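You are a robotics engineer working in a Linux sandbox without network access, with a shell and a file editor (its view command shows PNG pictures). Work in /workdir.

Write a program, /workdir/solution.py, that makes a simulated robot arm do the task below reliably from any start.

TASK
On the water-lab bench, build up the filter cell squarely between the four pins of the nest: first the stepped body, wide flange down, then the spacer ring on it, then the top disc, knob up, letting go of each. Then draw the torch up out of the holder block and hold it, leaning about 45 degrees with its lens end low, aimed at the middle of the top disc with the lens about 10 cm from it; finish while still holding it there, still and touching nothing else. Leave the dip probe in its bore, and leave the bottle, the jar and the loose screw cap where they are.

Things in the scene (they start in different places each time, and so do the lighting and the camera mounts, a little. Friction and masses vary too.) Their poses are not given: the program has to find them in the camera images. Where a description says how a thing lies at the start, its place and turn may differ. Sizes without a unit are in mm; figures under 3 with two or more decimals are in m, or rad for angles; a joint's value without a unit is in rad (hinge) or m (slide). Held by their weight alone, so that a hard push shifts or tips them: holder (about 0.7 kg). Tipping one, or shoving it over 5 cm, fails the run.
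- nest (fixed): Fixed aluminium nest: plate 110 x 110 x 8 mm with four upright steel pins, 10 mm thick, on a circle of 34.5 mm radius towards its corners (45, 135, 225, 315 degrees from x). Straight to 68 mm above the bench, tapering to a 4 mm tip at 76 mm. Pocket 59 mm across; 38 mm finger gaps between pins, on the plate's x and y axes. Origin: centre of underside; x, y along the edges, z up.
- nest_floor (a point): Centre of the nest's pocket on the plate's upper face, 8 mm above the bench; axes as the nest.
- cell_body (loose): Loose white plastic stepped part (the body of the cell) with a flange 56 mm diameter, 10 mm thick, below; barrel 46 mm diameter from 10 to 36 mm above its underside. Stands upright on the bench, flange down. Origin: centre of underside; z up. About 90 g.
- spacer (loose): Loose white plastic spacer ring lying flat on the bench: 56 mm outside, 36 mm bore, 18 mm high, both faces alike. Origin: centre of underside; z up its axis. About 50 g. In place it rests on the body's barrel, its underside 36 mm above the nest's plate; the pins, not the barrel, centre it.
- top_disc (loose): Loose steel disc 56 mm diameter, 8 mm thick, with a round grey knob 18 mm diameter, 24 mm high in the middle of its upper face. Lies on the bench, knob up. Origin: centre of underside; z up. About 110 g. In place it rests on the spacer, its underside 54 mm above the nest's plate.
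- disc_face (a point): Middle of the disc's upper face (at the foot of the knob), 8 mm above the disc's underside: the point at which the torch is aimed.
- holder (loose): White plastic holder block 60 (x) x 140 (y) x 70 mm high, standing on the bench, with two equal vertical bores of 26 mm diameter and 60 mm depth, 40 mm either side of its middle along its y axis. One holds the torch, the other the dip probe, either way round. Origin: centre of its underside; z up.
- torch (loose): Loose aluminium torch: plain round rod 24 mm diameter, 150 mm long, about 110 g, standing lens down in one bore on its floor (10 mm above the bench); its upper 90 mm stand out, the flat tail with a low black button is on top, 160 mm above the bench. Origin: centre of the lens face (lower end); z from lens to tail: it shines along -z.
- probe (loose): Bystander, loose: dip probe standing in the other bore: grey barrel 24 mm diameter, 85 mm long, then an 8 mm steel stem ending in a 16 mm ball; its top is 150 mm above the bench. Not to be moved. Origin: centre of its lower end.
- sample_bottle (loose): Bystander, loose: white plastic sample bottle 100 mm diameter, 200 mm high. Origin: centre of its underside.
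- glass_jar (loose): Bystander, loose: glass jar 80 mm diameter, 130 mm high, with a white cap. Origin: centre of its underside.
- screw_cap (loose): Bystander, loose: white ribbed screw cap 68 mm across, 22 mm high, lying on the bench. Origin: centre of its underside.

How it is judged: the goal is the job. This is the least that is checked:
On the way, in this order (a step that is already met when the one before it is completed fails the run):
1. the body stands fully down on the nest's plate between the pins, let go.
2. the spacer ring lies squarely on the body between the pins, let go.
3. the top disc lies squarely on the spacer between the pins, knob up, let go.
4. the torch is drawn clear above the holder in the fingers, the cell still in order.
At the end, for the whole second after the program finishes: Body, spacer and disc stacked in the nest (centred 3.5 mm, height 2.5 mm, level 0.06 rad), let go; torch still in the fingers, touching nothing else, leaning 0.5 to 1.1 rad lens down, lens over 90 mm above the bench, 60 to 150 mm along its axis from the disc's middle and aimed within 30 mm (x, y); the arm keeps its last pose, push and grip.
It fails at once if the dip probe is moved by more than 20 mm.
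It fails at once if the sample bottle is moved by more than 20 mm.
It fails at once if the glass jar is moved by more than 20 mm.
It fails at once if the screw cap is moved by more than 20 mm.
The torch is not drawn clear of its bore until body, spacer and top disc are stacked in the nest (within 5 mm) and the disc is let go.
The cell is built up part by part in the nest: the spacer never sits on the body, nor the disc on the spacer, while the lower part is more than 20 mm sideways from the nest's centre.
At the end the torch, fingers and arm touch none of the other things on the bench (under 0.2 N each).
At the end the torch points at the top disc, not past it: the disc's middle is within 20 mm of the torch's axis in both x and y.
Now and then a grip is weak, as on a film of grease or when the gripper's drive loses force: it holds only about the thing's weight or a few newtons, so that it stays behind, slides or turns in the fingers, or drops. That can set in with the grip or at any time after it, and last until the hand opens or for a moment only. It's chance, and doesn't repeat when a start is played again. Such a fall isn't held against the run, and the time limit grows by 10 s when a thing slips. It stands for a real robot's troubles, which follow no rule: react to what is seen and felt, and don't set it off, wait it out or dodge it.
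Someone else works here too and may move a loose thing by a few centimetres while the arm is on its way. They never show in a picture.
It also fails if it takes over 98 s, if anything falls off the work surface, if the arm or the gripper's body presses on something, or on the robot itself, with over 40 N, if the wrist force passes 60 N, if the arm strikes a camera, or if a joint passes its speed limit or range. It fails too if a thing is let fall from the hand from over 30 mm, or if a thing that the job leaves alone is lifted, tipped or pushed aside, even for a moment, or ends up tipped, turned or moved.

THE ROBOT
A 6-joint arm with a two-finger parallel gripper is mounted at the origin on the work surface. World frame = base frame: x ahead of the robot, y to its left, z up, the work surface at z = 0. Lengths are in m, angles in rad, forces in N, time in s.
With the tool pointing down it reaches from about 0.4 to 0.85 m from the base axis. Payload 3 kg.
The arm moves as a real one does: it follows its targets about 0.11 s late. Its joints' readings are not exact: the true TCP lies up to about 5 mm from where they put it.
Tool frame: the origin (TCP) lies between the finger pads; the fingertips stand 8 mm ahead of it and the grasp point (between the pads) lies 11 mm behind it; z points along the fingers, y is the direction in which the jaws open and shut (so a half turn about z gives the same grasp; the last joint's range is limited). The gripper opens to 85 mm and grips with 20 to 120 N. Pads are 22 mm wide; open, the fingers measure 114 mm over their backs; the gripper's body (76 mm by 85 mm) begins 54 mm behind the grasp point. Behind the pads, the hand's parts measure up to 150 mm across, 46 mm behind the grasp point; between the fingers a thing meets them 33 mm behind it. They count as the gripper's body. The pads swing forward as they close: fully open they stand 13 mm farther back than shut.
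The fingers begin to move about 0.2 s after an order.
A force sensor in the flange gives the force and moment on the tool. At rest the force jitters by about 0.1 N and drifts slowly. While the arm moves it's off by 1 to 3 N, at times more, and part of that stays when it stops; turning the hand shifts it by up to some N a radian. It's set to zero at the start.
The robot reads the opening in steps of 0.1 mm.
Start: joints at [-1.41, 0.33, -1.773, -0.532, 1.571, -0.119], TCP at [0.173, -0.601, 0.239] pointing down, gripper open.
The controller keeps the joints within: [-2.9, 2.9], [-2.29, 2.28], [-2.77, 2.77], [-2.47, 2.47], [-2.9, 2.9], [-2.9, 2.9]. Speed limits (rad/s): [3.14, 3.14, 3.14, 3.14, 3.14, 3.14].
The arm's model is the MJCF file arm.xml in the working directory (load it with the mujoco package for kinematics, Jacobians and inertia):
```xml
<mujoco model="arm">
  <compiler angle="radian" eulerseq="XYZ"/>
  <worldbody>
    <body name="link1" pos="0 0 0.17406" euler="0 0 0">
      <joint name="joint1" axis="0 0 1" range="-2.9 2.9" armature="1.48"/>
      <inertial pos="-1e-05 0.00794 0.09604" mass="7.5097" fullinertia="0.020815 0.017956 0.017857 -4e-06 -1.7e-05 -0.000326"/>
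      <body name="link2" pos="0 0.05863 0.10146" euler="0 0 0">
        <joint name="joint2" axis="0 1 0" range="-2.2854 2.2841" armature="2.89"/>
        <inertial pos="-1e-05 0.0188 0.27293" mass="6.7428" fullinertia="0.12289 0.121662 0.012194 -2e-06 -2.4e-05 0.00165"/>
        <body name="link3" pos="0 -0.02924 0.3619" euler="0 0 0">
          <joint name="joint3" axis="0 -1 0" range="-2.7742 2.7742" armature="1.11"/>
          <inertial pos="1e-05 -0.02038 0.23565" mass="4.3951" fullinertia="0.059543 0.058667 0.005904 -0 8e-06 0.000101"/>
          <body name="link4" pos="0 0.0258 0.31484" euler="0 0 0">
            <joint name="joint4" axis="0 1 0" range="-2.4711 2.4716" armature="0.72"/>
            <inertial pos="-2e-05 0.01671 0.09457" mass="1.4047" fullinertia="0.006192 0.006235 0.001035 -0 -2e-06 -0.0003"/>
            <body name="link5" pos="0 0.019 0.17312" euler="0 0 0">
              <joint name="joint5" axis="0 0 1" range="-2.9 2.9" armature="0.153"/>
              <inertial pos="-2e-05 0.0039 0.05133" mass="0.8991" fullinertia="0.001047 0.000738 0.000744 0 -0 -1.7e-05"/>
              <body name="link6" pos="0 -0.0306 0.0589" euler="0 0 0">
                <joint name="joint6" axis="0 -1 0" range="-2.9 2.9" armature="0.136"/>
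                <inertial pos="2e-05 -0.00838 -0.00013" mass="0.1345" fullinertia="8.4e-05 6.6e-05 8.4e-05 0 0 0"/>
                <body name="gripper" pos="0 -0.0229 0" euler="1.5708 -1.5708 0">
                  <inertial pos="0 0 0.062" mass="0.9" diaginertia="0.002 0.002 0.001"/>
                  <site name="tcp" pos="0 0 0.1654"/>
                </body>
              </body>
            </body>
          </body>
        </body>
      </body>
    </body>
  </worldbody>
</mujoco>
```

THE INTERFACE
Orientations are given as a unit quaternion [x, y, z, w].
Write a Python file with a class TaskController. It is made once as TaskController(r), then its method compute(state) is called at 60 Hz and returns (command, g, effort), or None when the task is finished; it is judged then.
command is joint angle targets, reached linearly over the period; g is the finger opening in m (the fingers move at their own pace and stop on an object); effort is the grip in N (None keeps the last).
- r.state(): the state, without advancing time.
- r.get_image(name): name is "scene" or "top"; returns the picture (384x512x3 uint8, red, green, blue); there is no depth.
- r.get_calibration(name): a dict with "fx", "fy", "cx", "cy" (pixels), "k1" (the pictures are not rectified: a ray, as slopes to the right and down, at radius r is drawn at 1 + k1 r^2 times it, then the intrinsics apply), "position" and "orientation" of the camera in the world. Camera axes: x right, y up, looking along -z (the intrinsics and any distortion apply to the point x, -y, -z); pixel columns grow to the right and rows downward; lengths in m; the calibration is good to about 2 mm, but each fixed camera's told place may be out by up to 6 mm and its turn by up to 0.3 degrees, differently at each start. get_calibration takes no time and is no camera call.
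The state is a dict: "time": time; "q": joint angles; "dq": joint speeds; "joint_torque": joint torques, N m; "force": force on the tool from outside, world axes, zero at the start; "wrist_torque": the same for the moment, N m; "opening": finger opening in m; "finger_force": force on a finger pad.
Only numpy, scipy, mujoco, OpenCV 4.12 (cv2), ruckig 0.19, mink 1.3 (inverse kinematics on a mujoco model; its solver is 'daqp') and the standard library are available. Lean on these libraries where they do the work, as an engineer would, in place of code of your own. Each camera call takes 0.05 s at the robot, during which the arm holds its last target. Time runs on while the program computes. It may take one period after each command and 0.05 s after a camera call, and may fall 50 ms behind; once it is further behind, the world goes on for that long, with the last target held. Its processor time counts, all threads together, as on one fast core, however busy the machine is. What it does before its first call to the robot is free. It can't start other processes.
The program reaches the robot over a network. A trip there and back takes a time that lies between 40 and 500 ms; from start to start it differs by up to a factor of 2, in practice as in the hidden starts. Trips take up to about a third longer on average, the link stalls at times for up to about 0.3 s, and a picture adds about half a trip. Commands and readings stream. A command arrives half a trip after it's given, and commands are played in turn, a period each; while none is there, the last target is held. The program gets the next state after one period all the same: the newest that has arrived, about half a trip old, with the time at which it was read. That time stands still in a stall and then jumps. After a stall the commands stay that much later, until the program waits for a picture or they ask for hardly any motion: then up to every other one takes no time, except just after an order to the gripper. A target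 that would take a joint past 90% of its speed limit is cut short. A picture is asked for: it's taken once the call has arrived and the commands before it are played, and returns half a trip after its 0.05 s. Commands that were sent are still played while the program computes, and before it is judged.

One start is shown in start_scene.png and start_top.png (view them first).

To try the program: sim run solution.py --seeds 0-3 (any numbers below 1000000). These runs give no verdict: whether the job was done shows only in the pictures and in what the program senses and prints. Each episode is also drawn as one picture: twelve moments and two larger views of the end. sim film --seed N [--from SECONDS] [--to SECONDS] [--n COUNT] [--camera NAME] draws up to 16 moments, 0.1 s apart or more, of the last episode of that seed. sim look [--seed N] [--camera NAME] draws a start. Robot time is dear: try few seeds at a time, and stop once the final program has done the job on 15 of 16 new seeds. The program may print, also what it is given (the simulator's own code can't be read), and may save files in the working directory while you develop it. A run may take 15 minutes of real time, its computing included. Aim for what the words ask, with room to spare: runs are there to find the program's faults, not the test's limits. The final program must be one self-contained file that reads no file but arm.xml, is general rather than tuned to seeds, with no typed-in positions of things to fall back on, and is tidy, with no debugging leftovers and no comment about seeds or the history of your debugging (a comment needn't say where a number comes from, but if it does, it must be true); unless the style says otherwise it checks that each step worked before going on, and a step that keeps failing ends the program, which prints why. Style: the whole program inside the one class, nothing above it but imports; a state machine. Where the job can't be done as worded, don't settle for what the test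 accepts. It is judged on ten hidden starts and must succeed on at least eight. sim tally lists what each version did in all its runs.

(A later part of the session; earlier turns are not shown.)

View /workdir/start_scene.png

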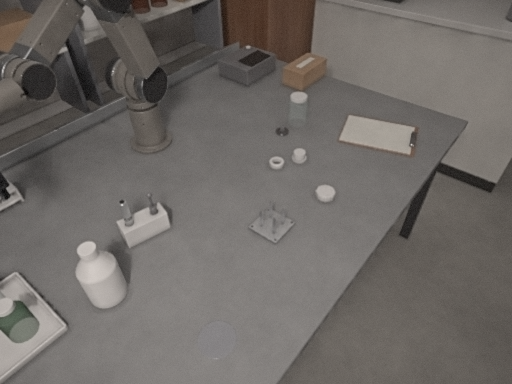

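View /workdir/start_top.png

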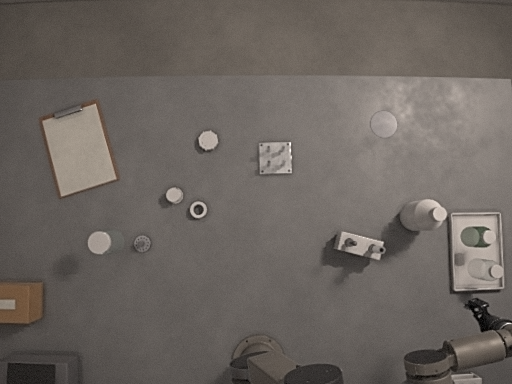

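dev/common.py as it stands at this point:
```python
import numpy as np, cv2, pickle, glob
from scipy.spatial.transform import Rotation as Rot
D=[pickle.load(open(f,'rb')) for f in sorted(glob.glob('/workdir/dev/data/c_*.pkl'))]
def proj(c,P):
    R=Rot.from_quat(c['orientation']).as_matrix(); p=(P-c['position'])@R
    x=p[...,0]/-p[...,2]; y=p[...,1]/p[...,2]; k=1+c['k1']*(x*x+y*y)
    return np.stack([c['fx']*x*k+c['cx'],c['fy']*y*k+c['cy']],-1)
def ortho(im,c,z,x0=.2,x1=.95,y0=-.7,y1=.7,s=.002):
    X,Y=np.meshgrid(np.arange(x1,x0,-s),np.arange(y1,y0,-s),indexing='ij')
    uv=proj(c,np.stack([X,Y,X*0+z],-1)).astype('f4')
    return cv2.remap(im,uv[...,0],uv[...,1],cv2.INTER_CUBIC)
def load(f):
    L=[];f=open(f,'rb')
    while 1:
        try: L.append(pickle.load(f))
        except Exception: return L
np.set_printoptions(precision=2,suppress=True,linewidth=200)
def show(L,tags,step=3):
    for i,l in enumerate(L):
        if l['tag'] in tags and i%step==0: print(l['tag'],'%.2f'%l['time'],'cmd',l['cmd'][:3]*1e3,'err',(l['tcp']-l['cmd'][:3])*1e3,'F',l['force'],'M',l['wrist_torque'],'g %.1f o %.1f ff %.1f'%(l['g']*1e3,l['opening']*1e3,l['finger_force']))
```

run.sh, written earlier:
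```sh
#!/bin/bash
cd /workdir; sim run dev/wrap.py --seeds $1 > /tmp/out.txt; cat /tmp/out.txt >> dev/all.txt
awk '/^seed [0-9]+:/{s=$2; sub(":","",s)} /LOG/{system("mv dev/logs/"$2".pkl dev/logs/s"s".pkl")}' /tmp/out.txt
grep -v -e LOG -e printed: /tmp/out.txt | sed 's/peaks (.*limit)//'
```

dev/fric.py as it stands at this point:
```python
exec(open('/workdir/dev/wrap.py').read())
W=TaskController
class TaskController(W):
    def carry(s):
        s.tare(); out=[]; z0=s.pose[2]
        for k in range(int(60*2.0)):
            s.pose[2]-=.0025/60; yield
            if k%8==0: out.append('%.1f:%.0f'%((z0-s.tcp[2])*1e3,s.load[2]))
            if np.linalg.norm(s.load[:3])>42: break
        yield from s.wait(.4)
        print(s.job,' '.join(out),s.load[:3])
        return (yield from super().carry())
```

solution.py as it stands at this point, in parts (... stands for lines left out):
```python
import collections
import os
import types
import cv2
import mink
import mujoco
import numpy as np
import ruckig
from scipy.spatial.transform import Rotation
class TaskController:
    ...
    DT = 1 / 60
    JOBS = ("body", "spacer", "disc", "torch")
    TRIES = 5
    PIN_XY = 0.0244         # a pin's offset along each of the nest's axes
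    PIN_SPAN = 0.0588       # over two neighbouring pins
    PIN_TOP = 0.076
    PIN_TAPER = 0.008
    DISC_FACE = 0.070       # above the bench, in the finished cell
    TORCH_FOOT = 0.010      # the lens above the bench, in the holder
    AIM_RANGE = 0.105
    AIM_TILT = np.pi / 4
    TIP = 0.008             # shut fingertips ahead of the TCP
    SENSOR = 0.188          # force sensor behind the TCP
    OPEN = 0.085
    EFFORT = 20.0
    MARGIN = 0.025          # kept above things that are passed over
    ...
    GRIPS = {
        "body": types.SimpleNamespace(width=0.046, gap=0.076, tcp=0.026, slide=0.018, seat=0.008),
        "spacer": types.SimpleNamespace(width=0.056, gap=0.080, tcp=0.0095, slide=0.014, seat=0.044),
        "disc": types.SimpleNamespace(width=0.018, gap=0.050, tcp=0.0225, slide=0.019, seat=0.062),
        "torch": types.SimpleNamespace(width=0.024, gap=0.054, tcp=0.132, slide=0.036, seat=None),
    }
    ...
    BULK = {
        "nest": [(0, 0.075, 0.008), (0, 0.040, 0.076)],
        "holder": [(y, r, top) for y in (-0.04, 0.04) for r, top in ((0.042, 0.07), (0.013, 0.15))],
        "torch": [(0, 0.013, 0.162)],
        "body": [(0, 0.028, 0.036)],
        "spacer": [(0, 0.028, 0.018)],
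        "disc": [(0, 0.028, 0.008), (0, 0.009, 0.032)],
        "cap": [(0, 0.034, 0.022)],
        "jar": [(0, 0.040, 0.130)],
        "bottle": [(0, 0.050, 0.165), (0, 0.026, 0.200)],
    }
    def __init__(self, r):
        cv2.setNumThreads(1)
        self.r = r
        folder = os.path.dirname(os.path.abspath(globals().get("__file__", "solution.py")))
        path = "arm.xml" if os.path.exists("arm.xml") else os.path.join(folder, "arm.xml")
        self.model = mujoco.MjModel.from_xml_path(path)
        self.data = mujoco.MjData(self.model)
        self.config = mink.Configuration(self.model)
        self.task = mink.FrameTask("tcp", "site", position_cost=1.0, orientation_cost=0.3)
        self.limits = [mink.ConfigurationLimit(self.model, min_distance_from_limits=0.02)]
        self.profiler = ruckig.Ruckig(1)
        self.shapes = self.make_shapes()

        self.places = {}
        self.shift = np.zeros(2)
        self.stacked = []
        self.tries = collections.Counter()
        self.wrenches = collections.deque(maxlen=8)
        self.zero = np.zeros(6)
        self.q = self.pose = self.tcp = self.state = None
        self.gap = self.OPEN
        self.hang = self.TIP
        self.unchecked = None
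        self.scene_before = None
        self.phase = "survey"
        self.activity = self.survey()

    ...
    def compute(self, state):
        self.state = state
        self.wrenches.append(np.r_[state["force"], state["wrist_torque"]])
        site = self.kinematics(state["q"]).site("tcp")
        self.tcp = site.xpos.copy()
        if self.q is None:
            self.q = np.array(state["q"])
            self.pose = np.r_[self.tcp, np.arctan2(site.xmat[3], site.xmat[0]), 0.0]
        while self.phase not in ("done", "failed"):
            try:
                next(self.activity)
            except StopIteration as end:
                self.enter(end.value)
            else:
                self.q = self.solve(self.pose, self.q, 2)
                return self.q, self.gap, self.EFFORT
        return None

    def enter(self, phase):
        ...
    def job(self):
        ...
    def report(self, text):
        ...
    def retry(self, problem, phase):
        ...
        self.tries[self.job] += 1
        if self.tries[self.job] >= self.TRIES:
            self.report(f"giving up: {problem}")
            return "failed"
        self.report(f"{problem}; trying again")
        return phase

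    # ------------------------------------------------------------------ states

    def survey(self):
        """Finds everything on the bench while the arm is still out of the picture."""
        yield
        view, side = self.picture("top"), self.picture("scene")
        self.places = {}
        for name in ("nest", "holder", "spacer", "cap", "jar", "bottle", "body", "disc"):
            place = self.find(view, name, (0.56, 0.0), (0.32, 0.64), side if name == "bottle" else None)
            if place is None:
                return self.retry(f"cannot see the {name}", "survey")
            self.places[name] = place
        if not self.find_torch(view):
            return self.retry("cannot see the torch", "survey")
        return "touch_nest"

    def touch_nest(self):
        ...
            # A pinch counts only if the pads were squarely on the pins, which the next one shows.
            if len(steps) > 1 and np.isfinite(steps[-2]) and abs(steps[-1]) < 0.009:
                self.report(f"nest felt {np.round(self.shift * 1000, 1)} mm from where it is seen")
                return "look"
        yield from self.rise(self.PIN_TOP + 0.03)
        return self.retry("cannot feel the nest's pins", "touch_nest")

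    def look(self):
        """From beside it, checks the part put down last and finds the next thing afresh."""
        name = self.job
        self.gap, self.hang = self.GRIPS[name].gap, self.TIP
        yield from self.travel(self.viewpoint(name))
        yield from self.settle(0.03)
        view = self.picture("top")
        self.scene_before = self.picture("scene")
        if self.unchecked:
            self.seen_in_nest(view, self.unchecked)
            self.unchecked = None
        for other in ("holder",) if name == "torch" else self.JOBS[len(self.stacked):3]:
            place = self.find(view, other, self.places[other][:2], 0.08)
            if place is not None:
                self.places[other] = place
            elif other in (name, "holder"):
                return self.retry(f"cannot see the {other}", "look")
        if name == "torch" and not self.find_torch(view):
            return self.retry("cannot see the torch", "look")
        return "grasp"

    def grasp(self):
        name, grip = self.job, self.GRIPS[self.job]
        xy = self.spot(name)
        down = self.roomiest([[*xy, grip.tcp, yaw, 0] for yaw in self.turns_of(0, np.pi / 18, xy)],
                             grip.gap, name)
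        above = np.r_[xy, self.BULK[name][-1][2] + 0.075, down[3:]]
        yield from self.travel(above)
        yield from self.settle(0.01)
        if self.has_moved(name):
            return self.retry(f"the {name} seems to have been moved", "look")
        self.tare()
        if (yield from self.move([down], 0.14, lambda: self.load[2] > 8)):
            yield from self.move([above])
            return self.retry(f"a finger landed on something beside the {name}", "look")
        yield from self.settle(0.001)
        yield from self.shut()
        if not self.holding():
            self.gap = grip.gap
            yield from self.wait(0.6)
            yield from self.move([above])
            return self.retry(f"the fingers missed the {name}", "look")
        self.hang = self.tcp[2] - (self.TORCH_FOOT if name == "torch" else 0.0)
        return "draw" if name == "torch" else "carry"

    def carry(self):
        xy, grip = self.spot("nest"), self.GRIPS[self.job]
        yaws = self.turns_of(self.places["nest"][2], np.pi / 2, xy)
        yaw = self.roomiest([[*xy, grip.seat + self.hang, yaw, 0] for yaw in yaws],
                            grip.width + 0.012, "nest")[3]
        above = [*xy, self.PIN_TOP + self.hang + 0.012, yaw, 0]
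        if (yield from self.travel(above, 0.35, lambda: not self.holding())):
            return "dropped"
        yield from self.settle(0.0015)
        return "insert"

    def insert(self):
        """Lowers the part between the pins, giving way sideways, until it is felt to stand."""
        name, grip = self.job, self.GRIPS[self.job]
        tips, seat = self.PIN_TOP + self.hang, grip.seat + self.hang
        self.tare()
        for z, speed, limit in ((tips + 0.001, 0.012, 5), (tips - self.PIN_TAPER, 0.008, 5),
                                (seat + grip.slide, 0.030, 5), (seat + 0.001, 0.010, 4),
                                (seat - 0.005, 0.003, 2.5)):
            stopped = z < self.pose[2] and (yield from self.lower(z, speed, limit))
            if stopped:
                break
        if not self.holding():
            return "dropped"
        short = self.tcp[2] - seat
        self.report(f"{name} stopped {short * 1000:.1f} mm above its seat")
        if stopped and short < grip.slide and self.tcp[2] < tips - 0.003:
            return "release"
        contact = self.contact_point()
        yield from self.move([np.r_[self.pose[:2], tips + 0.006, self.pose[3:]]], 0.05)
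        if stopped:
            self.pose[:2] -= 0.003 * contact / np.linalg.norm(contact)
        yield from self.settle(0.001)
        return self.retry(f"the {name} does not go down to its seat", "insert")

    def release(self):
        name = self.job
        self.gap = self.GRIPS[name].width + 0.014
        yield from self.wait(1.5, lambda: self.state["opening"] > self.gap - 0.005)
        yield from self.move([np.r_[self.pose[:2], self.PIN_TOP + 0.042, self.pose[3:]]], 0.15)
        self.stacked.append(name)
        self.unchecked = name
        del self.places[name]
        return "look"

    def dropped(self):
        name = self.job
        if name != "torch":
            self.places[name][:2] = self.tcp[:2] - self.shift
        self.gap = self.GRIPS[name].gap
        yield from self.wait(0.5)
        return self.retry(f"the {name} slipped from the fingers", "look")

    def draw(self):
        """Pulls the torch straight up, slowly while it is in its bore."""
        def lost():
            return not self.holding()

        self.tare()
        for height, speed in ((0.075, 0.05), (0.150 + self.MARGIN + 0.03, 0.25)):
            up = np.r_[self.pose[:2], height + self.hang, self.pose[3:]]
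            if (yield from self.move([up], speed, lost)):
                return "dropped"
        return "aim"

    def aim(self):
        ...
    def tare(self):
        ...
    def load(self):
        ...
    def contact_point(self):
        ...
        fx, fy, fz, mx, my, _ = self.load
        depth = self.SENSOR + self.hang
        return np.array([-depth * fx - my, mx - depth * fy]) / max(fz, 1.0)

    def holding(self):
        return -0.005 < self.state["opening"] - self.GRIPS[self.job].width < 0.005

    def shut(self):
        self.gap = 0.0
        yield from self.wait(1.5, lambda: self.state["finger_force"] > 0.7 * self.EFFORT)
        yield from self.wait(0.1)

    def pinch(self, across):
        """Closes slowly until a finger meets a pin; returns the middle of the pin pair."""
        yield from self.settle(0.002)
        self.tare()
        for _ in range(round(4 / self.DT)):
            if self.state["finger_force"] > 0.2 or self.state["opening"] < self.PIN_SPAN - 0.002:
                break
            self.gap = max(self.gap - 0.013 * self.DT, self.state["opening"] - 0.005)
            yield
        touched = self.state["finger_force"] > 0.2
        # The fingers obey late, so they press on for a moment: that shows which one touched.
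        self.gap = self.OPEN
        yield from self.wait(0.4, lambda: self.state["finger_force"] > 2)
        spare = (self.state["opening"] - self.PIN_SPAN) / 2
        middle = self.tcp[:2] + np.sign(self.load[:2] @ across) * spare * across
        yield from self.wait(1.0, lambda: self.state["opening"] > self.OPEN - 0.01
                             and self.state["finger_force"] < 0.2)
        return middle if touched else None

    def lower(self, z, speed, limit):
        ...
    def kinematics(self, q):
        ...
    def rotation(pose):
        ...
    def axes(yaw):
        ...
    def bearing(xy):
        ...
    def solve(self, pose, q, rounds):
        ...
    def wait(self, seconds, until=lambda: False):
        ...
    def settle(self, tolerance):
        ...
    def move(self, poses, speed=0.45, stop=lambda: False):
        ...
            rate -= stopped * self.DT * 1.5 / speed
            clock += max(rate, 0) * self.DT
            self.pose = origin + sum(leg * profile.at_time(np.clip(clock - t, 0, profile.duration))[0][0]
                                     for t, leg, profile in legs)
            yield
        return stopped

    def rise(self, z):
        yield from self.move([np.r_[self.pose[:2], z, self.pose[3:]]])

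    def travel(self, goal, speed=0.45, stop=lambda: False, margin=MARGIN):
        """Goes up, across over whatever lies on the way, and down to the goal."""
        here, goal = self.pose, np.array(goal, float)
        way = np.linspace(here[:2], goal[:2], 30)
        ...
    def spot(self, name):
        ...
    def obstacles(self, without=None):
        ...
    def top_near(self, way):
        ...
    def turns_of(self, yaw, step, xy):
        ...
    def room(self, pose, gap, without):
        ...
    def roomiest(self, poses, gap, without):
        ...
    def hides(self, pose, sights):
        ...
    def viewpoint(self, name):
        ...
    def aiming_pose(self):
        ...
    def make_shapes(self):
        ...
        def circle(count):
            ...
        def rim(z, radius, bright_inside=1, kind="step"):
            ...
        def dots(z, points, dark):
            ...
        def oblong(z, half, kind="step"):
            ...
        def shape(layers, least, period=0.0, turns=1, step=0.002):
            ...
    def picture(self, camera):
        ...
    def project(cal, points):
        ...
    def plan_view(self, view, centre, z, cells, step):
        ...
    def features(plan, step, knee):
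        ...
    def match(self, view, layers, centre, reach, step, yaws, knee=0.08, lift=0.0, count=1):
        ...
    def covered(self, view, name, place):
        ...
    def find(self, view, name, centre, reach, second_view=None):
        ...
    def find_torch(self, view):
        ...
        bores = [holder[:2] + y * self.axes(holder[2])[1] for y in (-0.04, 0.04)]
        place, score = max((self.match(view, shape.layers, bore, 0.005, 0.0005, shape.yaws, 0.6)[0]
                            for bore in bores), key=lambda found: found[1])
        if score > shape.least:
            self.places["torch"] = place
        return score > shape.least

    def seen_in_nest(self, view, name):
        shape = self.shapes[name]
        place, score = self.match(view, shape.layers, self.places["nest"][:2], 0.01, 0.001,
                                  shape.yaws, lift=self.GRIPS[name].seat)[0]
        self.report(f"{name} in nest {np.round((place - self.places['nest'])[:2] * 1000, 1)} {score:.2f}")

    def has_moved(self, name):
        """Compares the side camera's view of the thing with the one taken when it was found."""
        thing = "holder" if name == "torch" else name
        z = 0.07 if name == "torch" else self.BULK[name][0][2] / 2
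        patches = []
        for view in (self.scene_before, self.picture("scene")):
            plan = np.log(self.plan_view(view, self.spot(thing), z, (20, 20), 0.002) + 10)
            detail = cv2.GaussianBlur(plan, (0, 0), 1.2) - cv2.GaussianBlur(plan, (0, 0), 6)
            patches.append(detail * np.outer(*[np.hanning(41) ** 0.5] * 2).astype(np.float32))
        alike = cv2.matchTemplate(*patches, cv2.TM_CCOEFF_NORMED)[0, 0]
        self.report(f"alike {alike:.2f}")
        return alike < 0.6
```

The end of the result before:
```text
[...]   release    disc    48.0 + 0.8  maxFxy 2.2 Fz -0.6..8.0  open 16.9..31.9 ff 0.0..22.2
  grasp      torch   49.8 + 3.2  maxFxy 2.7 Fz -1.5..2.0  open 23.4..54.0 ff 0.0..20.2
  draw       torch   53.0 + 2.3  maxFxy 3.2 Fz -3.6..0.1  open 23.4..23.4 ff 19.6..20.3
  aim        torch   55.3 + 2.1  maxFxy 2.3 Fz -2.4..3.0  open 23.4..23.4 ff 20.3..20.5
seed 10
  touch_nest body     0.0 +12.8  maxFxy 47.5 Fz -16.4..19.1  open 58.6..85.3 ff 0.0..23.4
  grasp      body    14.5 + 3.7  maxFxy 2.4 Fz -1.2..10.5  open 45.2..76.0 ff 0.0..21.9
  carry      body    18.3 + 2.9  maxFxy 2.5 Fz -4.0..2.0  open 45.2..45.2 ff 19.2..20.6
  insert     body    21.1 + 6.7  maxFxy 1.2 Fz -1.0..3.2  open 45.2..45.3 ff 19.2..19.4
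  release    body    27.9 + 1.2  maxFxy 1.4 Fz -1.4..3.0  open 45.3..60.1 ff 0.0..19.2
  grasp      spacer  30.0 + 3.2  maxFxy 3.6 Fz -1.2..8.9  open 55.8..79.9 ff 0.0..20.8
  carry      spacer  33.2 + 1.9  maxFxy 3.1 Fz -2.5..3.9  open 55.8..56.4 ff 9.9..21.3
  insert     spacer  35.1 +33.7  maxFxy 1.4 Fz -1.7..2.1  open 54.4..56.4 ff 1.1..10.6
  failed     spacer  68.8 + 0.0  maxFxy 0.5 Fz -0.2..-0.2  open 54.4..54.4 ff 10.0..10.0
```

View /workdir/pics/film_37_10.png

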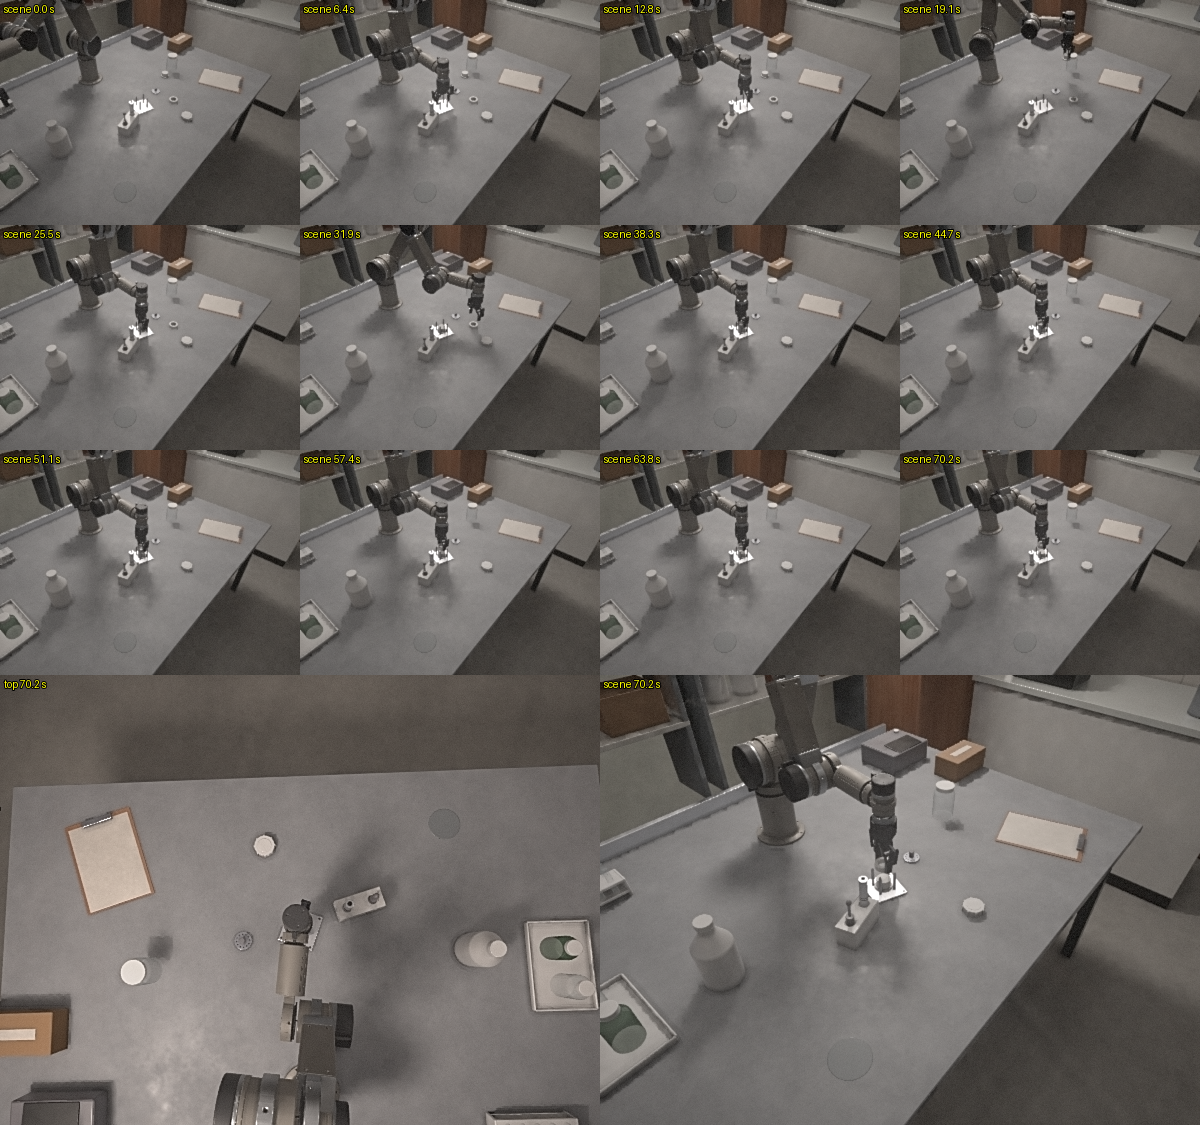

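```bash
cd /workdir/dev; cat > ev.py <<'E'
from common import *; import sys
for sd in sys.argv[1:]:
  L=[l for l in load(f'/workdir/dev/logs/s{sd}.pkl') if l['tag'] in('carry','insert','draw','aim','dropped')]
  print('seed',sd); last=None
  for l in L:
    if last is None or l['time']-last['time']>0.01 and (abs(l['finger_force']-last['finger_force'])>2.5 or abs(l['opening']-last['opening'])>.0006 and l['opening']>.012 and l['tag']!='dropped') or l['job']!=last['job']:
      print('   %s %s %.2f z %.1f o %.1f ff %.1f'%(l['job'],l['tag'],l['time'],(l['tcp'][2]-l['hang'])*1e3,l['opening']*1e3,l['finger_force'])); last=l
E
python ev.py 4 6 7 8 10; python - <<'E'
from common import *
for sd in (6,4,9):
  L=[l for l in load(f'logs/s{sd}.pkl') if l['tag'] in('touch_nest',)]
  print(sd)
  for i,l in enumerate(L):
    if i%2==0 and (l['finger_force']>0 or L[min(i+4,len(L)-1)]['finger_force']>0): print('%.2f'%l['time'],(l['tcp']-l['cmd'][:3])*1e3,(l['force']-l['zero'][:3]).round(1),'g %.1f o %.1f ff %.1f'%(l['g']*1e3,l['opening']*1e3,l['finger_force']))
E
```

```text
seed 4
   body carry 16.89 z 0.0 o 45.2 ff 20.2
   body insert 20.97 z 70.3 o 45.6 ff 7.7
   body insert 21.05 z 69.6 o 44.7 ff 25.1
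   spacer carry 29.29 z 0.0 o 55.1 ff 20.8
   disc carry 41.98 z 0.0 o 16.9 ff 21.6
   torch draw 53.54 z 10.0 o 23.4 ff 20.1
seed 6
   body carry 16.96 z 0.0 o 45.2 ff 20.3
   body carry 17.78 z 82.0 o 45.4 ff 11.0
   body carry 17.80 z 85.0 o 45.7 ff 6.7
   body carry 17.87 z 93.8 o 45.7 ff 4.1
   body carry 17.90 z 96.2 o 44.9 ff 24.3
   spacer carry 29.31 z 0.0 o 54.4 ff 21.2
   disc carry 41.51 z 0.0 o 16.9 ff 22.1
   torch draw 52.92 z 10.0 o 23.4 ff 21.8
seed 7
   body carry 15.92 z 0.0 o 45.2 ff 20.6
   spacer carry 29.23 z 0.0 o 55.4 ff 20.8
   spacer carry 29.33 z -0.0 o 54.8 ff 16.1
   spacer carry 29.37 z -0.0 o 54.0 ff 22.7
   spacer carry 29.40 z -0.0 o 54.2 ff 18.0
   spacer carry 29.42 z -0.0 o 54.4 ff 7.6
   spacer carry 29.44 z -0.0 o 54.5 ff 3.2
   spacer carry 29.63 z 13.6 o 54.5 ff 0.3
   spacer carry 29.67 z 21.1 o 52.1 ff 0.0
   spacer carry 29.70 z 29.7 o 47.1 ff 0.0
   spacer carry 29.72 z 34.3 o 44.6 ff 0.0
   spacer carry 29.73 z 39.0 o 42.0 ff 0.0
   spacer carry 29.76 z 46.1 o 38.1 ff 0.0
   spacer carry 29.78 z 53.2 o 34.1 ff 0.0
   spacer carry 29.81 z 60.0 o 30.1 ff 0.0
   spacer carry 29.82 z 64.4 o 27.5 ff 0.0
   spacer carry 29.84 z 68.6 o 24.9 ff 0.0
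   spacer carry 29.86 z 72.4 o 22.2 ff 0.0
   spacer carry 29.88 z 76.0 o 19.5 ff 0.0
   spacer carry 29.89 z 79.2 o 16.8 ff 0.0
   spacer carry 29.91 z 82.1 o 14.1 ff 0.0
   spacer carry 34.20 z 0.0 o 54.1 ff 22.1
   spacer carry 34.42 z -0.0 o 54.1 ff 17.5
   disc carry 47.07 z 0.0 o 16.9 ff 21.7
   torch draw 58.40 z 10.0 o 23.4 ff 19.8
seed 8
   body carry 17.43 z 0.0 o 45.2 ff 20.0
   spacer carry 31.02 z 0.0 o 55.2 ff 20.9
   spacer carry 32.01 z 99.3 o 54.5 ff 12.7
   spacer carry 32.03 z 99.4 o 54.0 ff 27.3
   disc carry 41.81 z 0.0 o 16.9 ff 22.2
   disc carry 41.92 z -0.1 o 17.2 ff 16.7
   disc carry 41.95 z -0.0 o 17.6 ff 6.0
   disc carry 41.98 z -0.0 o 17.8 ff 3.1
   disc carry 42.20 z 19.6 o 16.5 ff 0.0
   disc carry 42.22 z 23.2 o 13.8 ff 0.0
   disc carry 46.81 z 0.0 o 16.9 ff 21.7
   torch draw 57.38 z 10.0 o 23.4 ff 19.7
seed 10
   body carry 18.26 z 0.0 o 45.2 ff 20.6
   spacer carry 33.17 z 0.0 o 55.8 ff 20.7
   spacer carry 33.31 z -0.0 o 56.2 ff 11.6
   spacer insert 39.95 z 42.5 o 56.4 ff 4.7
   spacer insert 39.97 z 42.4 o 55.2 ff 1.1
   spacer insert 39.99 z 42.3 o 54.4 ff 9.7
6
6.02 [-0.04  0.02 -0.05] [-0.2 -0.1 -0.1] g 67.0 o 71.1 ff 0.0
6.04 [-0.04  0.02 -0.05] [-0.3 -0.  -0.5] g 66.6 o 70.9 ff 0.0
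6.08 [-0.04  0.04 -0.04] [-0.5  1.3  0.9] g 85.0 o 70.4 ff 0.5
6.11 [-0.02  0.17 -0.01] [0.2 4.3 3.6] g 85.0 o 70.0 ff 1.7
6.14 [0.01 0.25 0.03] [0.1 9.3 8.5] g 85.0 o 69.7 ff 4.2
6.17 [0.   0.48 0.03] [2.8 8.  7.5] g 85.0 o 69.3 ff 3.9
6.19 [0.02 0.56 0.06] [2.1 8.7 9.1] g 85.0 o 69.0 ff 4.4
6.23 [0.13 0.81 0.2 ] [-1.2  9.5  9.3] g 85.0 o 68.6 ff 4.3
6.28 [0.17 1.06 0.25] [ 0.1 10.6 10.9] g 85.0 o 68.0 ff 5.1
6.31 [0.2  1.26 0.3 ] [-0.1 11.5 11.2] g 85.0 o 67.6 ff 5.5
6.33 [0.23 1.4  0.33] [ 0.1 11.8 11.7] g 85.0 o 67.3 ff 5.6
6.38 [0.27 1.65 0.39] [ 0.3 13.4 13. ] g 85.0 o 66.7 ff 6.4
11.44 [-0.03 -0.13 -0.01] [ 0.1 -0.7  0.4] g 57.3 o 62.3 ff 0.0
11.47 [-0.03 -0.14 -0.01] [ 0.3 -0.5  0.6] g 57.1 o 62.1 ff 0.0
11.51 [ 0.03 -0.14  0.04] [ 3.7 -1.   3. ] g 85.0 o 61.6 ff 1.9
11.54 [ 0.11 -0.15  0.12] [ 9.1 -1.2  5.1] g 85.0 o 61.2 ff 4.6
11.57 [ 0.27 -0.16  0.28] [11.7 -2.3  0.1] g 85.0 o 60.8 ff 5.7
11.59 [ 0.32 -0.17  0.33] [13.9 -2.3 -0. ] g 85.0 o 60.6 ff 7.0
11.64 [ 0.48 -0.18  0.49] [21.2 -3.2 -2.1] g 85.0 o 59.9 ff 10.7
11.68 [ 0.6  -0.19  0.6 ] [26.5 -4.  -3.9] g 85.0 o 59.6 ff 13.4
11.70 [ 0.69 -0.2   0.69] [30.1 -3.8 -5.9] g 85.0 o 59.4 ff 14.8
11.73 [ 0.8  -0.21  0.8 ] [35.6 -4.  -8.5] g 85.0 o 58.9 ff 17.6
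11.78 [ 0.94 -0.23  0.94] [ 43.5  -5.2 -10.2] g 85.0 o 58.4 ff 21.9
11.79 [ 0.99 -0.23  0.99] [ 46.1  -5.6 -11.6] g 85.0 o 58.2 ff 23.3
11.84 [ 1.08 -0.24  1.07] [ 49.6  -5.9 -14.9] g 85.0 o 57.9 ff 24.9
11.88 [ 1.08 -0.24  1.08] [ 49.5  -5.8 -14.9] g 85.0 o 57.9 ff 24.8
11.91 [ 0.67 -0.13  0.69] [ 3.4 -2.1 -8.3] g 85.0 o 60.4 ff 2.8
4
6.28 [-0.12  0.04 -0.11] [ 0.  -0.3  0.8] g 63.8 o 68.4 ff 0.0
6.32 [-0.12  0.04 -0.11] [ 0.1 -0.4  0.7] g 63.3 o 68.0 ff 0.0
6.35 [-0.1   0.07 -0.09] [0.4 1.  2.1] g 85.0 o 67.6 ff 0.9
6.38 [-0.08  0.19 -0.05] [3.1 3.5 4.4] g 85.0 o 67.2 ff 2.2
6.42 [-0.03  0.26 -0.  ] [4.7 7.9 8.7] g 85.0 o 66.7 ff 4.7
6.44 [0.06 0.41 0.09] [2.8 9.2 7. ] g 85.0 o 66.5 ff 4.9
6.47 [0.14 0.57 0.17] [ 2.9 10.4  7.5] g 85.0 o 66.0 ff 5.6
6.50 [0.2  0.7  0.22] [ 3.8 11.2  8.6] g 85.0 o 65.7 ff 5.9
6.54 [0.29 0.95 0.32] [ 5.1 11.3 10.2] g 85.0 o 65.2 ff 6.4
6.58 [0.37 1.15 0.41] [ 6.8 11.3 10.8] g 85.0 o 64.8 ff 6.5
6.61 [0.44 1.31 0.51] [ 7.5 12.3 12.4] g 85.0 o 64.3 ff 7.4
6.64 [0.52 1.47 0.6 ] [ 8.7 13.3 13.2] g 85.0 o 63.9 ff 8.2
6.68 [0.62 1.71 0.71] [10.1 12.8 13.4] g 85.0 o 63.3 ff 8.2
11.38 [-0.03 -0.21 -0.01] [-0.3 -0.1  0.2] g 60.3 o 64.9 ff 0.0
11.42 [-0.02 -0.21 -0.01] [-0.6 -0.  -0. ] g 59.9 o 64.5 ff 0.0
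11.45 [ 0.01 -0.23  0.02] [ 1.8 -0.6  1.4] g 85.0 o 64.0 ff 0.9
11.48 [ 0.08 -0.28  0.08] [ 6.9 -1.4  3.6] g 85.0 o 63.8 ff 3.3
11.51 [ 0.18 -0.35  0.19] [ 9.1 -1.   2.1] g 85.0 o 63.3 ff 4.4
11.54 [ 0.31 -0.4   0.32] [11.7 -2.1 -0.3] g 85.0 o 62.9 ff 6.1
11.57 [ 0.41 -0.47  0.42] [16.4 -2.7 -1.1] g 85.0 o 62.6 ff 8.2
11.61 [ 0.52 -0.53  0.53] [20.9 -3.2 -2.2] g 85.0 o 62.2 ff 10.3
11.62 [ 0.58 -0.56  0.59] [23.4 -3.5 -3. ] g 85.0 o 61.9 ff 11.4
11.68 [ 0.78 -0.67  0.78] [31.5 -4.2 -6.4] g 85.0 o 61.3 ff 15.0
11.71 [ 0.86 -0.72  0.86] [36.3 -4.9 -7.3] g 85.0 o 60.9 ff 17.4
11.75 [ 1.  -0.8  1. ] [ 41.8  -5.5 -10.2] g 85.0 o 60.5 ff 19.8
11.78 [ 1.08 -0.85  1.08] [ 46.5  -6.  -11.2] g 85.0 o 60.2 ff 22.4
9
6.04 [-0.03  0.03 -0.04] [-0.1  0.2  0.3] g 61.6 o 65.6 ff 0.0
6.08 [-0.03  0.03 -0.04] [-0.5  0.3  0.2] g 61.2 o 65.2 ff 0.0
6.11 [-0.04  0.02 -0.04] [-4.8 -0.3  5.2] g 85.0 o 64.8 ff 2.2
6.14 [-0.06 -0.01 -0.03] [-13.2  -0.5  13.7] g 85.0 o 64.5 ff 6.3
6.17 [-0.07 -0.06 -0.03] [-22.8  -0.3  23.3] g 85.0 o 64.2 ff 10.9
6.22 [-0.09 -0.09 -0.03] [-30.7   0.8  30.9] g 85.0 o 63.9 ff 14.8
6.24 [-0.09 -0.09 -0.03] [-30.7   0.5  30.8] g 85.0 o 63.9 ff 14.7
6.28 [-0.09 -0.09 -0.03] [-30.6   0.7  30.8] g 85.0 o 63.9 ff 14.7
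6.32 [-0.09 -0.09 -0.03] [-30.5   0.8  31. ] g 85.0 o 63.9 ff 14.7
6.35 [-0.09 -0.09 -0.03] [-30.6   0.5  31. ] g 85.0 o 63.9 ff 14.7
6.38 [-0.09 -0.09 -0.03] [-30.5   0.8  31. ] g 85.0 o 63.9 ff 14.7
11.11 [-0.12  0.   -0.11] [-0.4  0.   0.9] g 57.3 o 61.2 ff 0.0
11.15 [-0.12  0.   -0.1 ] [-0.4 -0.3  0.9] g 56.8 o 60.6 ff 0.0
11.18 [-0.12  0.   -0.1 ] [-0.1 -0.2  1.1] g 56.4 o 60.4 ff 0.0
11.21 [-0.11  0.12 -0.09] [-2.5  2.5  3.9] g 85.0 o 60.1 ff 1.7
11.25 [-0.12  0.35 -0.09] [-3.8  4.4  5.9] g 85.0 o 59.5 ff 2.7
11.28 [-0.12  0.48 -0.09] [-4.7  5.3  7.2] g 85.0 o 59.2 ff 3.2
11.31 [-0.12  0.66 -0.09] [-6.1  6.7  8.9] g 85.0 o 58.8 ff 4.1
11.35 [-0.1   0.78 -0.05] [-10.9   5.4  17.4] g 85.0 o 58.4 ff 11.6
11.38 [-0.08  0.78 -0.03] [-14.3   4.9  22.5] g 85.0 o 58.1 ff 16.8
11.41 [-0.08  0.78 -0.03] [-14.1   4.7  22.8] g 85.0 o 58.1 ff 16.8
11.44 [-0.08  0.78 -0.03] [-14.2   4.7  23.1] g 85.0 o 58.1 ff 16.8
11.47 [-0.08  0.78 -0.03] [-14.7   4.5  22.6] g 85.0 o 58.1 ff 16.8
```

```bash
cd /workdir/dev; cat > up.py <<'E'
from common import *; import re
txt=open('all.txt').read()+"seed 2: ran\n upsets: ['cell_body was moved 19 mm at 14.9 s']"
last={}
for blk in re.split(r'(?=seed \d+: )',txt):
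    m=re.match(r'seed (\d+)',blk)
    if m: last[m[1]]=blk
for sd,blk in last.items():
  for n,d,t in re.findall(r"'(\w+) was moved (\d+) mm at ([\d.]+) s",blk):
    A=load(f'logs/s{sd}.pkl'); L=[l for l in A if l['tag']!='pic']; P=[l for l in A if l['tag']=='pic' and l['places']]
    n={'cell_body':'body','top_disc':'disc'}.get(n,n); t=float(t)
    p=([q for q in P if q['time']<t and n in q['places']] or P)[-1 if any(q['time']<t for q in P) else 0]
    l=min(L,key=lambda l:abs(l['time']-t)); xy=p['places'][n][:2]+p['shift']
    print(sd,n,d,t,l['tag'],'dxy %.0f z %.0f'%(np.linalg.norm(l['tcp'][:2]-xy)*1e3,l['tcp'][2]*1e3), 'd %.0f'%(1e3*np.linalg.norm(l['tcp']-[*xy,0])))
E
python up.py
```

```text
3 body 25 2.8 touch_nest dxy 236 z 176 d 294
8 body 16 12.9 grasp dxy 138 z 134 d 192
9 body 22 12.7 look dxy 145 z 119 d 187
2 body 19 14.9 grasp dxy 138 z 133 d 192
```

```bash
cd /workdir/dev; cat > t5.py <<'E'
from common import *; import sys,time,os
os.chdir('/workdir'); sys.path.insert(0,'/workdir'); from solution import TaskController as T
c=T(None)
for f in sorted(glob.glob('dev/logs/s*.pkl')):
  P=[l for l in load(f) if l['tag']=='pic' and l['cam']=='top' and l['phase']=='look']; out=''; seen=set()
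  for p in P:
    if p['job'] in seen: continue
    seen.add(p['job'])
    view=(p['im'].astype('f4').mean(2),p['cal']); k=c.JOBS.index(p['job'])
    for j in (k-1,k):
      if 0<=j<3:
        n=c.JOBS[j]; sh=c.shapes[n]
        pl,s=c.match(view,sh.layers,p['places']['nest'][:2],.004,.001,sh.yaws,lift=c.GRIPS[n].seat)[0]
        pl2,s2=c.match(view,sh.layers,p['places']['nest'][:2],.008,.001,sh.yaws,.4,lift=c.GRIPS[n].seat)[0]
        out+=' | %s%s %.2f %.1f'%('+' if j<k else '-',n[:2],s,1e3*np.linalg.norm((pl2-p['places']['nest'])[:2]))
  print(f[9:].ljust(8),out)
E
python t5.py
```

```text
s0.pkl    | -bo 0.12 9.2 | +bo 0.69 2.8 | -sp -0.06 8.2 | +sp 0.87 1.0 | -di 0.11 8.2 | +di 0.65 1.4
s1.pkl    | -bo 0.18 8.2 | +bo 0.85 2.0 | -sp -0.05 10.0 | +sp 0.94 0.0 | -di 0.13 8.1 | +di 0.74 2.0
s10.pkl   | -bo 0.16 8.9 | +bo 0.87 0.0 | -sp 0.04 11.3
s2.pkl    | -bo 0.31 4.1 | +bo 0.80 2.8 | -sp 0.05 8.2 | +sp 0.96 1.4 | -di 0.15 8.1 | +di 0.58 3.0
s3.pkl    | -bo 0.12 8.0 | +bo 0.86 1.0 | -sp 0.15 3.2 | +sp 0.95 2.2 | -di 0.13 8.0 | +di 0.70 1.0
s4.pkl    | -bo 0.25 6.3 | +bo 0.78 1.0 | -sp 0.29 6.7 | +sp 0.91 1.4 | -di 0.14 8.2 | +di 0.64 0.0
s5.pkl    | -bo 0.18 7.1 | +bo 0.86 2.0 | -sp -0.07 8.9 | +sp 0.95 2.2 | -di 0.14 10.6 | +di 0.62 1.0
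s6.pkl    | -bo 0.16 8.5 | +bo 0.86 0.0 | -sp 0.08 5.4 | +sp 0.86 1.0 | -di 0.17 10.6 | +di 0.67 1.0
s7.pkl    | -bo 0.16 8.5 | +bo 0.92 0.0 | -sp 0.09 3.0 | +sp 0.95 2.2 | -di 0.13 6.3 | +di 0.74 1.0
s8.pkl    | -bo 0.08 8.1 | +bo 0.87 2.2 | -sp -0.00 8.1 | +sp 0.91 1.0 | -di 0.18 8.9 | +di 0.70 1.0
s9.pkl    | -bo 0.19 7.2 | +bo 0.82 1.0 | -sp 0.12 8.0 | +sp 0.81 3.0 | -di 0.18 6.3 | +di 0.73 1.0
```

```bash
cd /workdir; python - <<'E'
s=open('solution.py').read()
def sub(a,b,new):
    global s
    i=s.index(a); j=s.index(b,i); s=s[:i]+new+s[j:]
def rep(a,b):
    global s
    assert a in s,a
    s=s.replace(a,b)
sub("    def look(self):","    def carry(self):",'''    def look(self):
        """From beside it, checks the part put down last and finds the next thing afresh."""
        name = self.job
        self.gap, self.hang = self.GRIPS[name].gap, self.TIP
        yield from self.travel(self.viewpoint(name))
        yield from self.settle(0.03)
        view, self.side_view = self.picture("top"), self.picture("scene")
        if self.unchecked and not self.seen_in_nest(view, self.stacked[-1]):
            self.places[self.stacked.pop()] = self.places["nest"].copy()
            return self.retry(f"cannot see the {self.job} in the nest", "search")
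        self.unchecked = self.felt_seat = False
        if name != "torch" and self.tries[name] and self.seen_in_nest(view, name):
            return self.placed("has fallen into its place")
        before = self.spot(name)
        if not self.update(view, 0.08):
            return self.retry(f"the {name} is not where it was", "search")
        if self.doubted and np.linalg.norm(self.spot(name) - before) < 0.004:
            self.side_view = None   # the side camera misjudges this thing: do not ask it again
        self.doubted = False
        return "grasp"

    def search(self):
        """Swings the arm aside, one way and then the other, to look over the whole bench."""
        name, self.unchecked = self.job, False
        for angle in (1.25, -1.25):
            yield from self.rise(max(self.pose[2], 0.16))
            yield from self.travel([*0.45 * self.axes(self.bearing(self.pose) / 2 + angle / 2)[0], 0.27,
                                    self.pose[3] / 2 + angle / 2, 0])
            yield from self.travel([*0.45 * self.axes(angle)[0], 0.27, angle, 0])
            yield from self.settle(0.03)
            view = self.picture("top")
            if name != "torch" and self.seen_in_nest(view, name):
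                return self.placed("is in the nest after all")
            if self.update(view, None):
                return "look"
            if self.felt_seat:
                return self.placed("was felt to seat and is nowhere else")
        self.report(f"giving up: the {name} is nowhere to be seen the right way up")
        return "failed"

    def grasp(self):
        name, grip = self.job, self.GRIPS[self.job]
        xy = self.spot(name)
        floor = self.PLATE if np.linalg.norm(xy - self.spot("nest")) < 0.085 else 0.0
        down = self.roomiest([[*xy, floor + grip.tcp, yaw, 0] for yaw in self.turns_of(0, np.pi / 18, xy)],
                             grip.gap, name)
        above = np.r_[xy, self.BULK[name][-1][2] + 0.075, down[3:]]
        yield from self.travel(above)
        yield from self.settle(0.01)
        if self.side_view and self.has_moved(name):
            self.doubted = True
            return self.retry(f"the {name} seems to have been moved", "look")
        self.tare()
        if (yield from self.move([down], 0.14, lambda: self.load[2] > 8)):
            yield from self.move([above])
            return self.retry(f"a finger landed on something beside the {name}", "look")
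        yield from self.settle(0.001)
        self.gap = 0.0
        yield from self.wait(1.2, lambda: self.state["finger_force"] > 0.7 * self.EFFORT)
        yield from self.wait(0.1)
        self.hang = self.tcp[2] - (self.TORCH_FOOT if name == "torch" else floor)
        return "lift"

    def lift(self):
        """Lifts the thing a little, and sets it back if it does not come up firmly held."""
        name, start = self.job, self.pose.copy()
        if self.holding():
            yield from self.move([start + [0, 0, 0.008, 0, 0]], 0.04)
            yield from self.settle(0.003)
            if self.holding() and self.state["finger_force"] > 0.7 * self.effort:
                return "draw" if name == "torch" else "carry"
            self.tare()
            yield from self.lower(start[2], 0.010, 3)
        yield from self.open_to(self.GRIPS[name].gap)
        yield from self.rise(self.BULK[name][-1][2] + 0.03)
        return self.retry(f"the {name} is not firmly held", "look")

''')
sub("    def insert(self):","    def draw(self):",'''    def insert(self):
        """Lowers the part between the pins, giving way sideways, until it is felt to stand."""
        name, grip = self.job, self.GRIPS[self.job]
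        tips, seat = self.PIN_TOP + self.hang, grip.seat + self.hang
        self.tare()
        # Slowly over the pins' tapers, and wherever a part that has slid may meet its seat.
        for z, speed, limit in ((tips + 0.001, 0.012, 5), (tips - self.PIN_TAPER, 0.008, 5),
                                (seat + grip.slide, 0.030, 5), (seat + 0.001, 0.010, 4),
                                (seat - 0.003, 0.003, 2.5)):
            stopped = z < self.pose[2] and (yield from self.lower(z, speed, limit))
            if stopped:
                break
        if not self.holding():
            return "dropped"
        short = self.tcp[2] - seat
        self.felt_seat = stopped and short < 0.002
        # Unstopped, the fingers have slid down over the seated part; stopped early but
        # between the pins, it had slid down in them. The next look checks either.
        if not stopped or short < grip.slide and self.tcp[2] < tips - 0.003:
            self.report(f"{name} set down {short * 1000:+.1f} mm from its expected height")
            return "release"
        contact = self.contact_point()
        clear = np.r_[self.pose[:2], self.tcp[2] + 0.004, self.pose[3:]]
        aside = clear - np.r_[0.003 * contact / np.linalg.norm(contact), 0, 0, 0]
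        yield from self.move([clear, aside], 0.03)
        yield from self.settle(0.001)
        return self.retry(f"the {name} has caught on a pin", "insert")

    def release(self):
        yield from self.open_to(self.GRIPS[self.job].width + 0.014)
        yield from self.rise(self.PIN_TOP + 0.042, 0.15)
        self.unchecked = True
        return self.placed("let go")

    def dropped(self):
        name = self.job
        if name != "torch":
            self.places[name][:2] = self.tcp[:2] - self.shift
        yield from self.rise(max(self.pose[2], self.BULK[name][-1][2] + 0.03, self.PIN_TOP + 0.042))
        return self.retry(f"the {name} has slipped from the fingers", "look")

''')
rep('''    # ------------------------------------------------------------------ states
''','''    def placed(self, how):
        self.report(f"the {self.job} {how}")
        del self.places[self.job]
        self.stacked.append(self.job)
        return "look"

    # ------------------------------------------------------------------ states
''')
rep('self.placed("let go")','self.placed("is let go in the nest")')
sub("    def shut(self):","    def pinch(self",'''    def open_to(self, gap):
        self.gap = gap
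        yield from self.wait(1.5, lambda: self.state["opening"] > gap - 0.005)

''')
rep('''        yield from self.settle(0.002)
        self.tare()
        for _ in range(round(4 / self.DT)):''','''        for _ in range(round(7 / self.DT)):''')
rep('''            self.gap = max(self.gap - 0.013 * self.DT, self.state["opening"] - 0.005)
''','''            self.gap = max(self.gap - 0.006 * self.DT, self.state["opening"] - 0.0025)
            if self.state["finger_force"] < 0.05:
                self.tare()
''')
rep('''    def rise(self, z):
        yield from self.move([np.r_[self.pose[:2], z, self.pose[3:]]])''','''    def rise(self, z, speed=0.3):
        yield from self.move([np.r_[self.pose[:2], z, self.pose[3:]]], speed)''')
sub("    def seen_in_nest","    def has_moved",'''    def update(self, view, reach):
        """Looks again for what is still to be picked up, within reach of where it was or anywhere.

        True if the next thing was seen.
        """
        seen = []
        for name in ("holder",) if self.job == "torch" else self.JOBS[len(self.stacked):-1]:
            place = self.find(view, name, *((self.places[name][:2], reach) if reach else self.BENCH))
            if place is not None:
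                self.places[name] = place
                seen.append(name)
        return self.job in seen or "holder" in seen and self.find_torch(view)

    def seen_in_nest(self, view, name):
        shape = self.shapes[name]
        _, score = self.match(view, shape.layers, self.places["nest"][:2], 0.003, 0.001,
                              shape.yaws, lift=self.GRIPS[name].seat)[0]
        return score > 0.7 * shape.least

''')
rep("(0.56, 0.0), (0.32, 0.64), side if","*self.BENCH, side if")
rep('''    TRIES = 5
''','''    TRIES = 6
    BENCH = ((0.56, 0.0), (0.32, 0.64))     # middle and half sizes of the area that is searched
''')
rep("    PIN_XY =","    PLATE = 0.008\n    PIN_XY =")
rep('''        self.unchecked = None
        self.scene_before = None
''','''        self.effort = self.EFFORT
        self.unchecked = self.felt_seat = self.doubted = False
        self.side_view = None
''')
rep("self.scene_before","self.side_view")
rep('''                return self.q, self.gap, self.EFFORT''','''                if self.gap > 0:
                    self.effort = self.EFFORT
                elif self.phase not in ("grasp", "lift") and state["finger_force"] < 0.7 * self.EFFORT:
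                    self.effort = 3 * self.EFFORT
                return self.q, self.gap, self.effort''')
rep('''        self.report(f"alike {alike:.2f}")
''','''        self.alike = alike
''')
open('solution.py','w').write(s)
w=open('dev/wrap.py').read()
w+='''    def has_moved(s,n):
        m=super().has_moved(n)
        if s.alike<.88: print('alike',n,s.alike)
        return m
    def report(s,t):
        if 'is let go' not in t and not ('set down' in t and abs(float(t.split()[3]))<.7): super().report(t)
'''
open('dev/wrap.py','w').write(w)
E
sed -i "s/('carry','insert'/('lift','carry','insert'/" dev/ev.py; dev/run.sh 10-17
```

```text
seed 10: ran (65.93 s, 0.33 s of it while the program computed)
  : {'wrist_N': 19.3, 'joint_speed': 0.46}
     16.1 s  nest felt [5.5 0.3] mm from where it is seen
     64.6 s  the cell is built and the torch is aimed
seed 11: ran (60.88 s, 0.42 s of it while the program computed)
  : {'wrist_N': 12.8, 'joint_speed': 0.45}
     12.4 s  nest felt [9.4 1.9] mm from where it is seen
    alike body 0.7023078
     59.5 s  the cell is built and the torch is aimed
seed 12: ran (65.62 s, 0.38 s of it while the program computed)
  : {'wrist_N': 20.09, 'joint_speed': 0.51}
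     15.2 s  nest felt [ 2.4 -2.1] mm from where it is seen
    alike disc 0.8491978
     64.2 s  the cell is built and the torch is aimed
seed 13: ran (69.08 s, 0.43 s of it while the program computed)
  : {'wrist_N': 40.67, 'joint_speed': 0.61}; upsets: ['cell_body was moved 32 mm at 18.0 s']
     16.6 s  nest felt [-4.2 -0.6] mm from where it is seen
     67.7 s  the cell is built and the torch is aimed
seed 14: ran (78.4 s, 0.38 s of it while the program computed)
  : {'wrist_N': 13.82, 'joint_speed': 0.46}
     15.3 s  nest felt [ 1.3 -1.9] mm from where it is seen
     22.9 s  the body is not firmly held; trying again
     56.4 s  the disc is not firmly held; trying again
     77.0 s  the cell is built and the torch is aimed
seed 15: ran (66.27 s, 0.39 s of it while the program computed)
  : {'wrist_N': 22.02, 'joint_speed': 0.46}
     16.8 s  nest felt [1.8 3.4] mm from where it is seen
     64.9 s  the cell is built and the torch is aimed
seed 16: ran (62.09 s, 0.59 s of it while the program computed)
  : {'wrist_N': 20.39, 'joint_speed': 0.46}; upsets: ['cell_body was moved 20 mm at 2.9 s']
     12.2 s  nest felt [7.  9.1] mm from where it is seen
     37.4 s  spacer set down -2.6 mm from its expected height
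    alike disc 0.60439426
     60.7 s  the cell is built and the torch is aimed
seed 17: ran (62.57 s, 0.3 s of it while the program computed)
  : {'wrist_N': 27.79, 'joint_speed': 0.46}
     13.5 s  nest felt [ 9.9 -1.2] mm from where it is seen
     61.2 s  the cell is built and the torch is aimed
seed 10 drawn, picture: /workdir/pics/film_45_10.png
seed 11 drawn, picture: /workdir/pics/film_45_11.png
seed 12 drawn, picture: /workdir/pics/film_45_12.png
seed 13 drawn, picture: /workdir/pics/film_45_13.png
seed 14 drawn, picture: /workdir/pics/film_45_14.png
seed 15 drawn, picture: /workdir/pics/film_45_15.png
seed 16 drawn, picture: /workdir/pics/film_45_16.png
seed 17 drawn, picture: /workdir/pics/film_45_17.png
8 run
```

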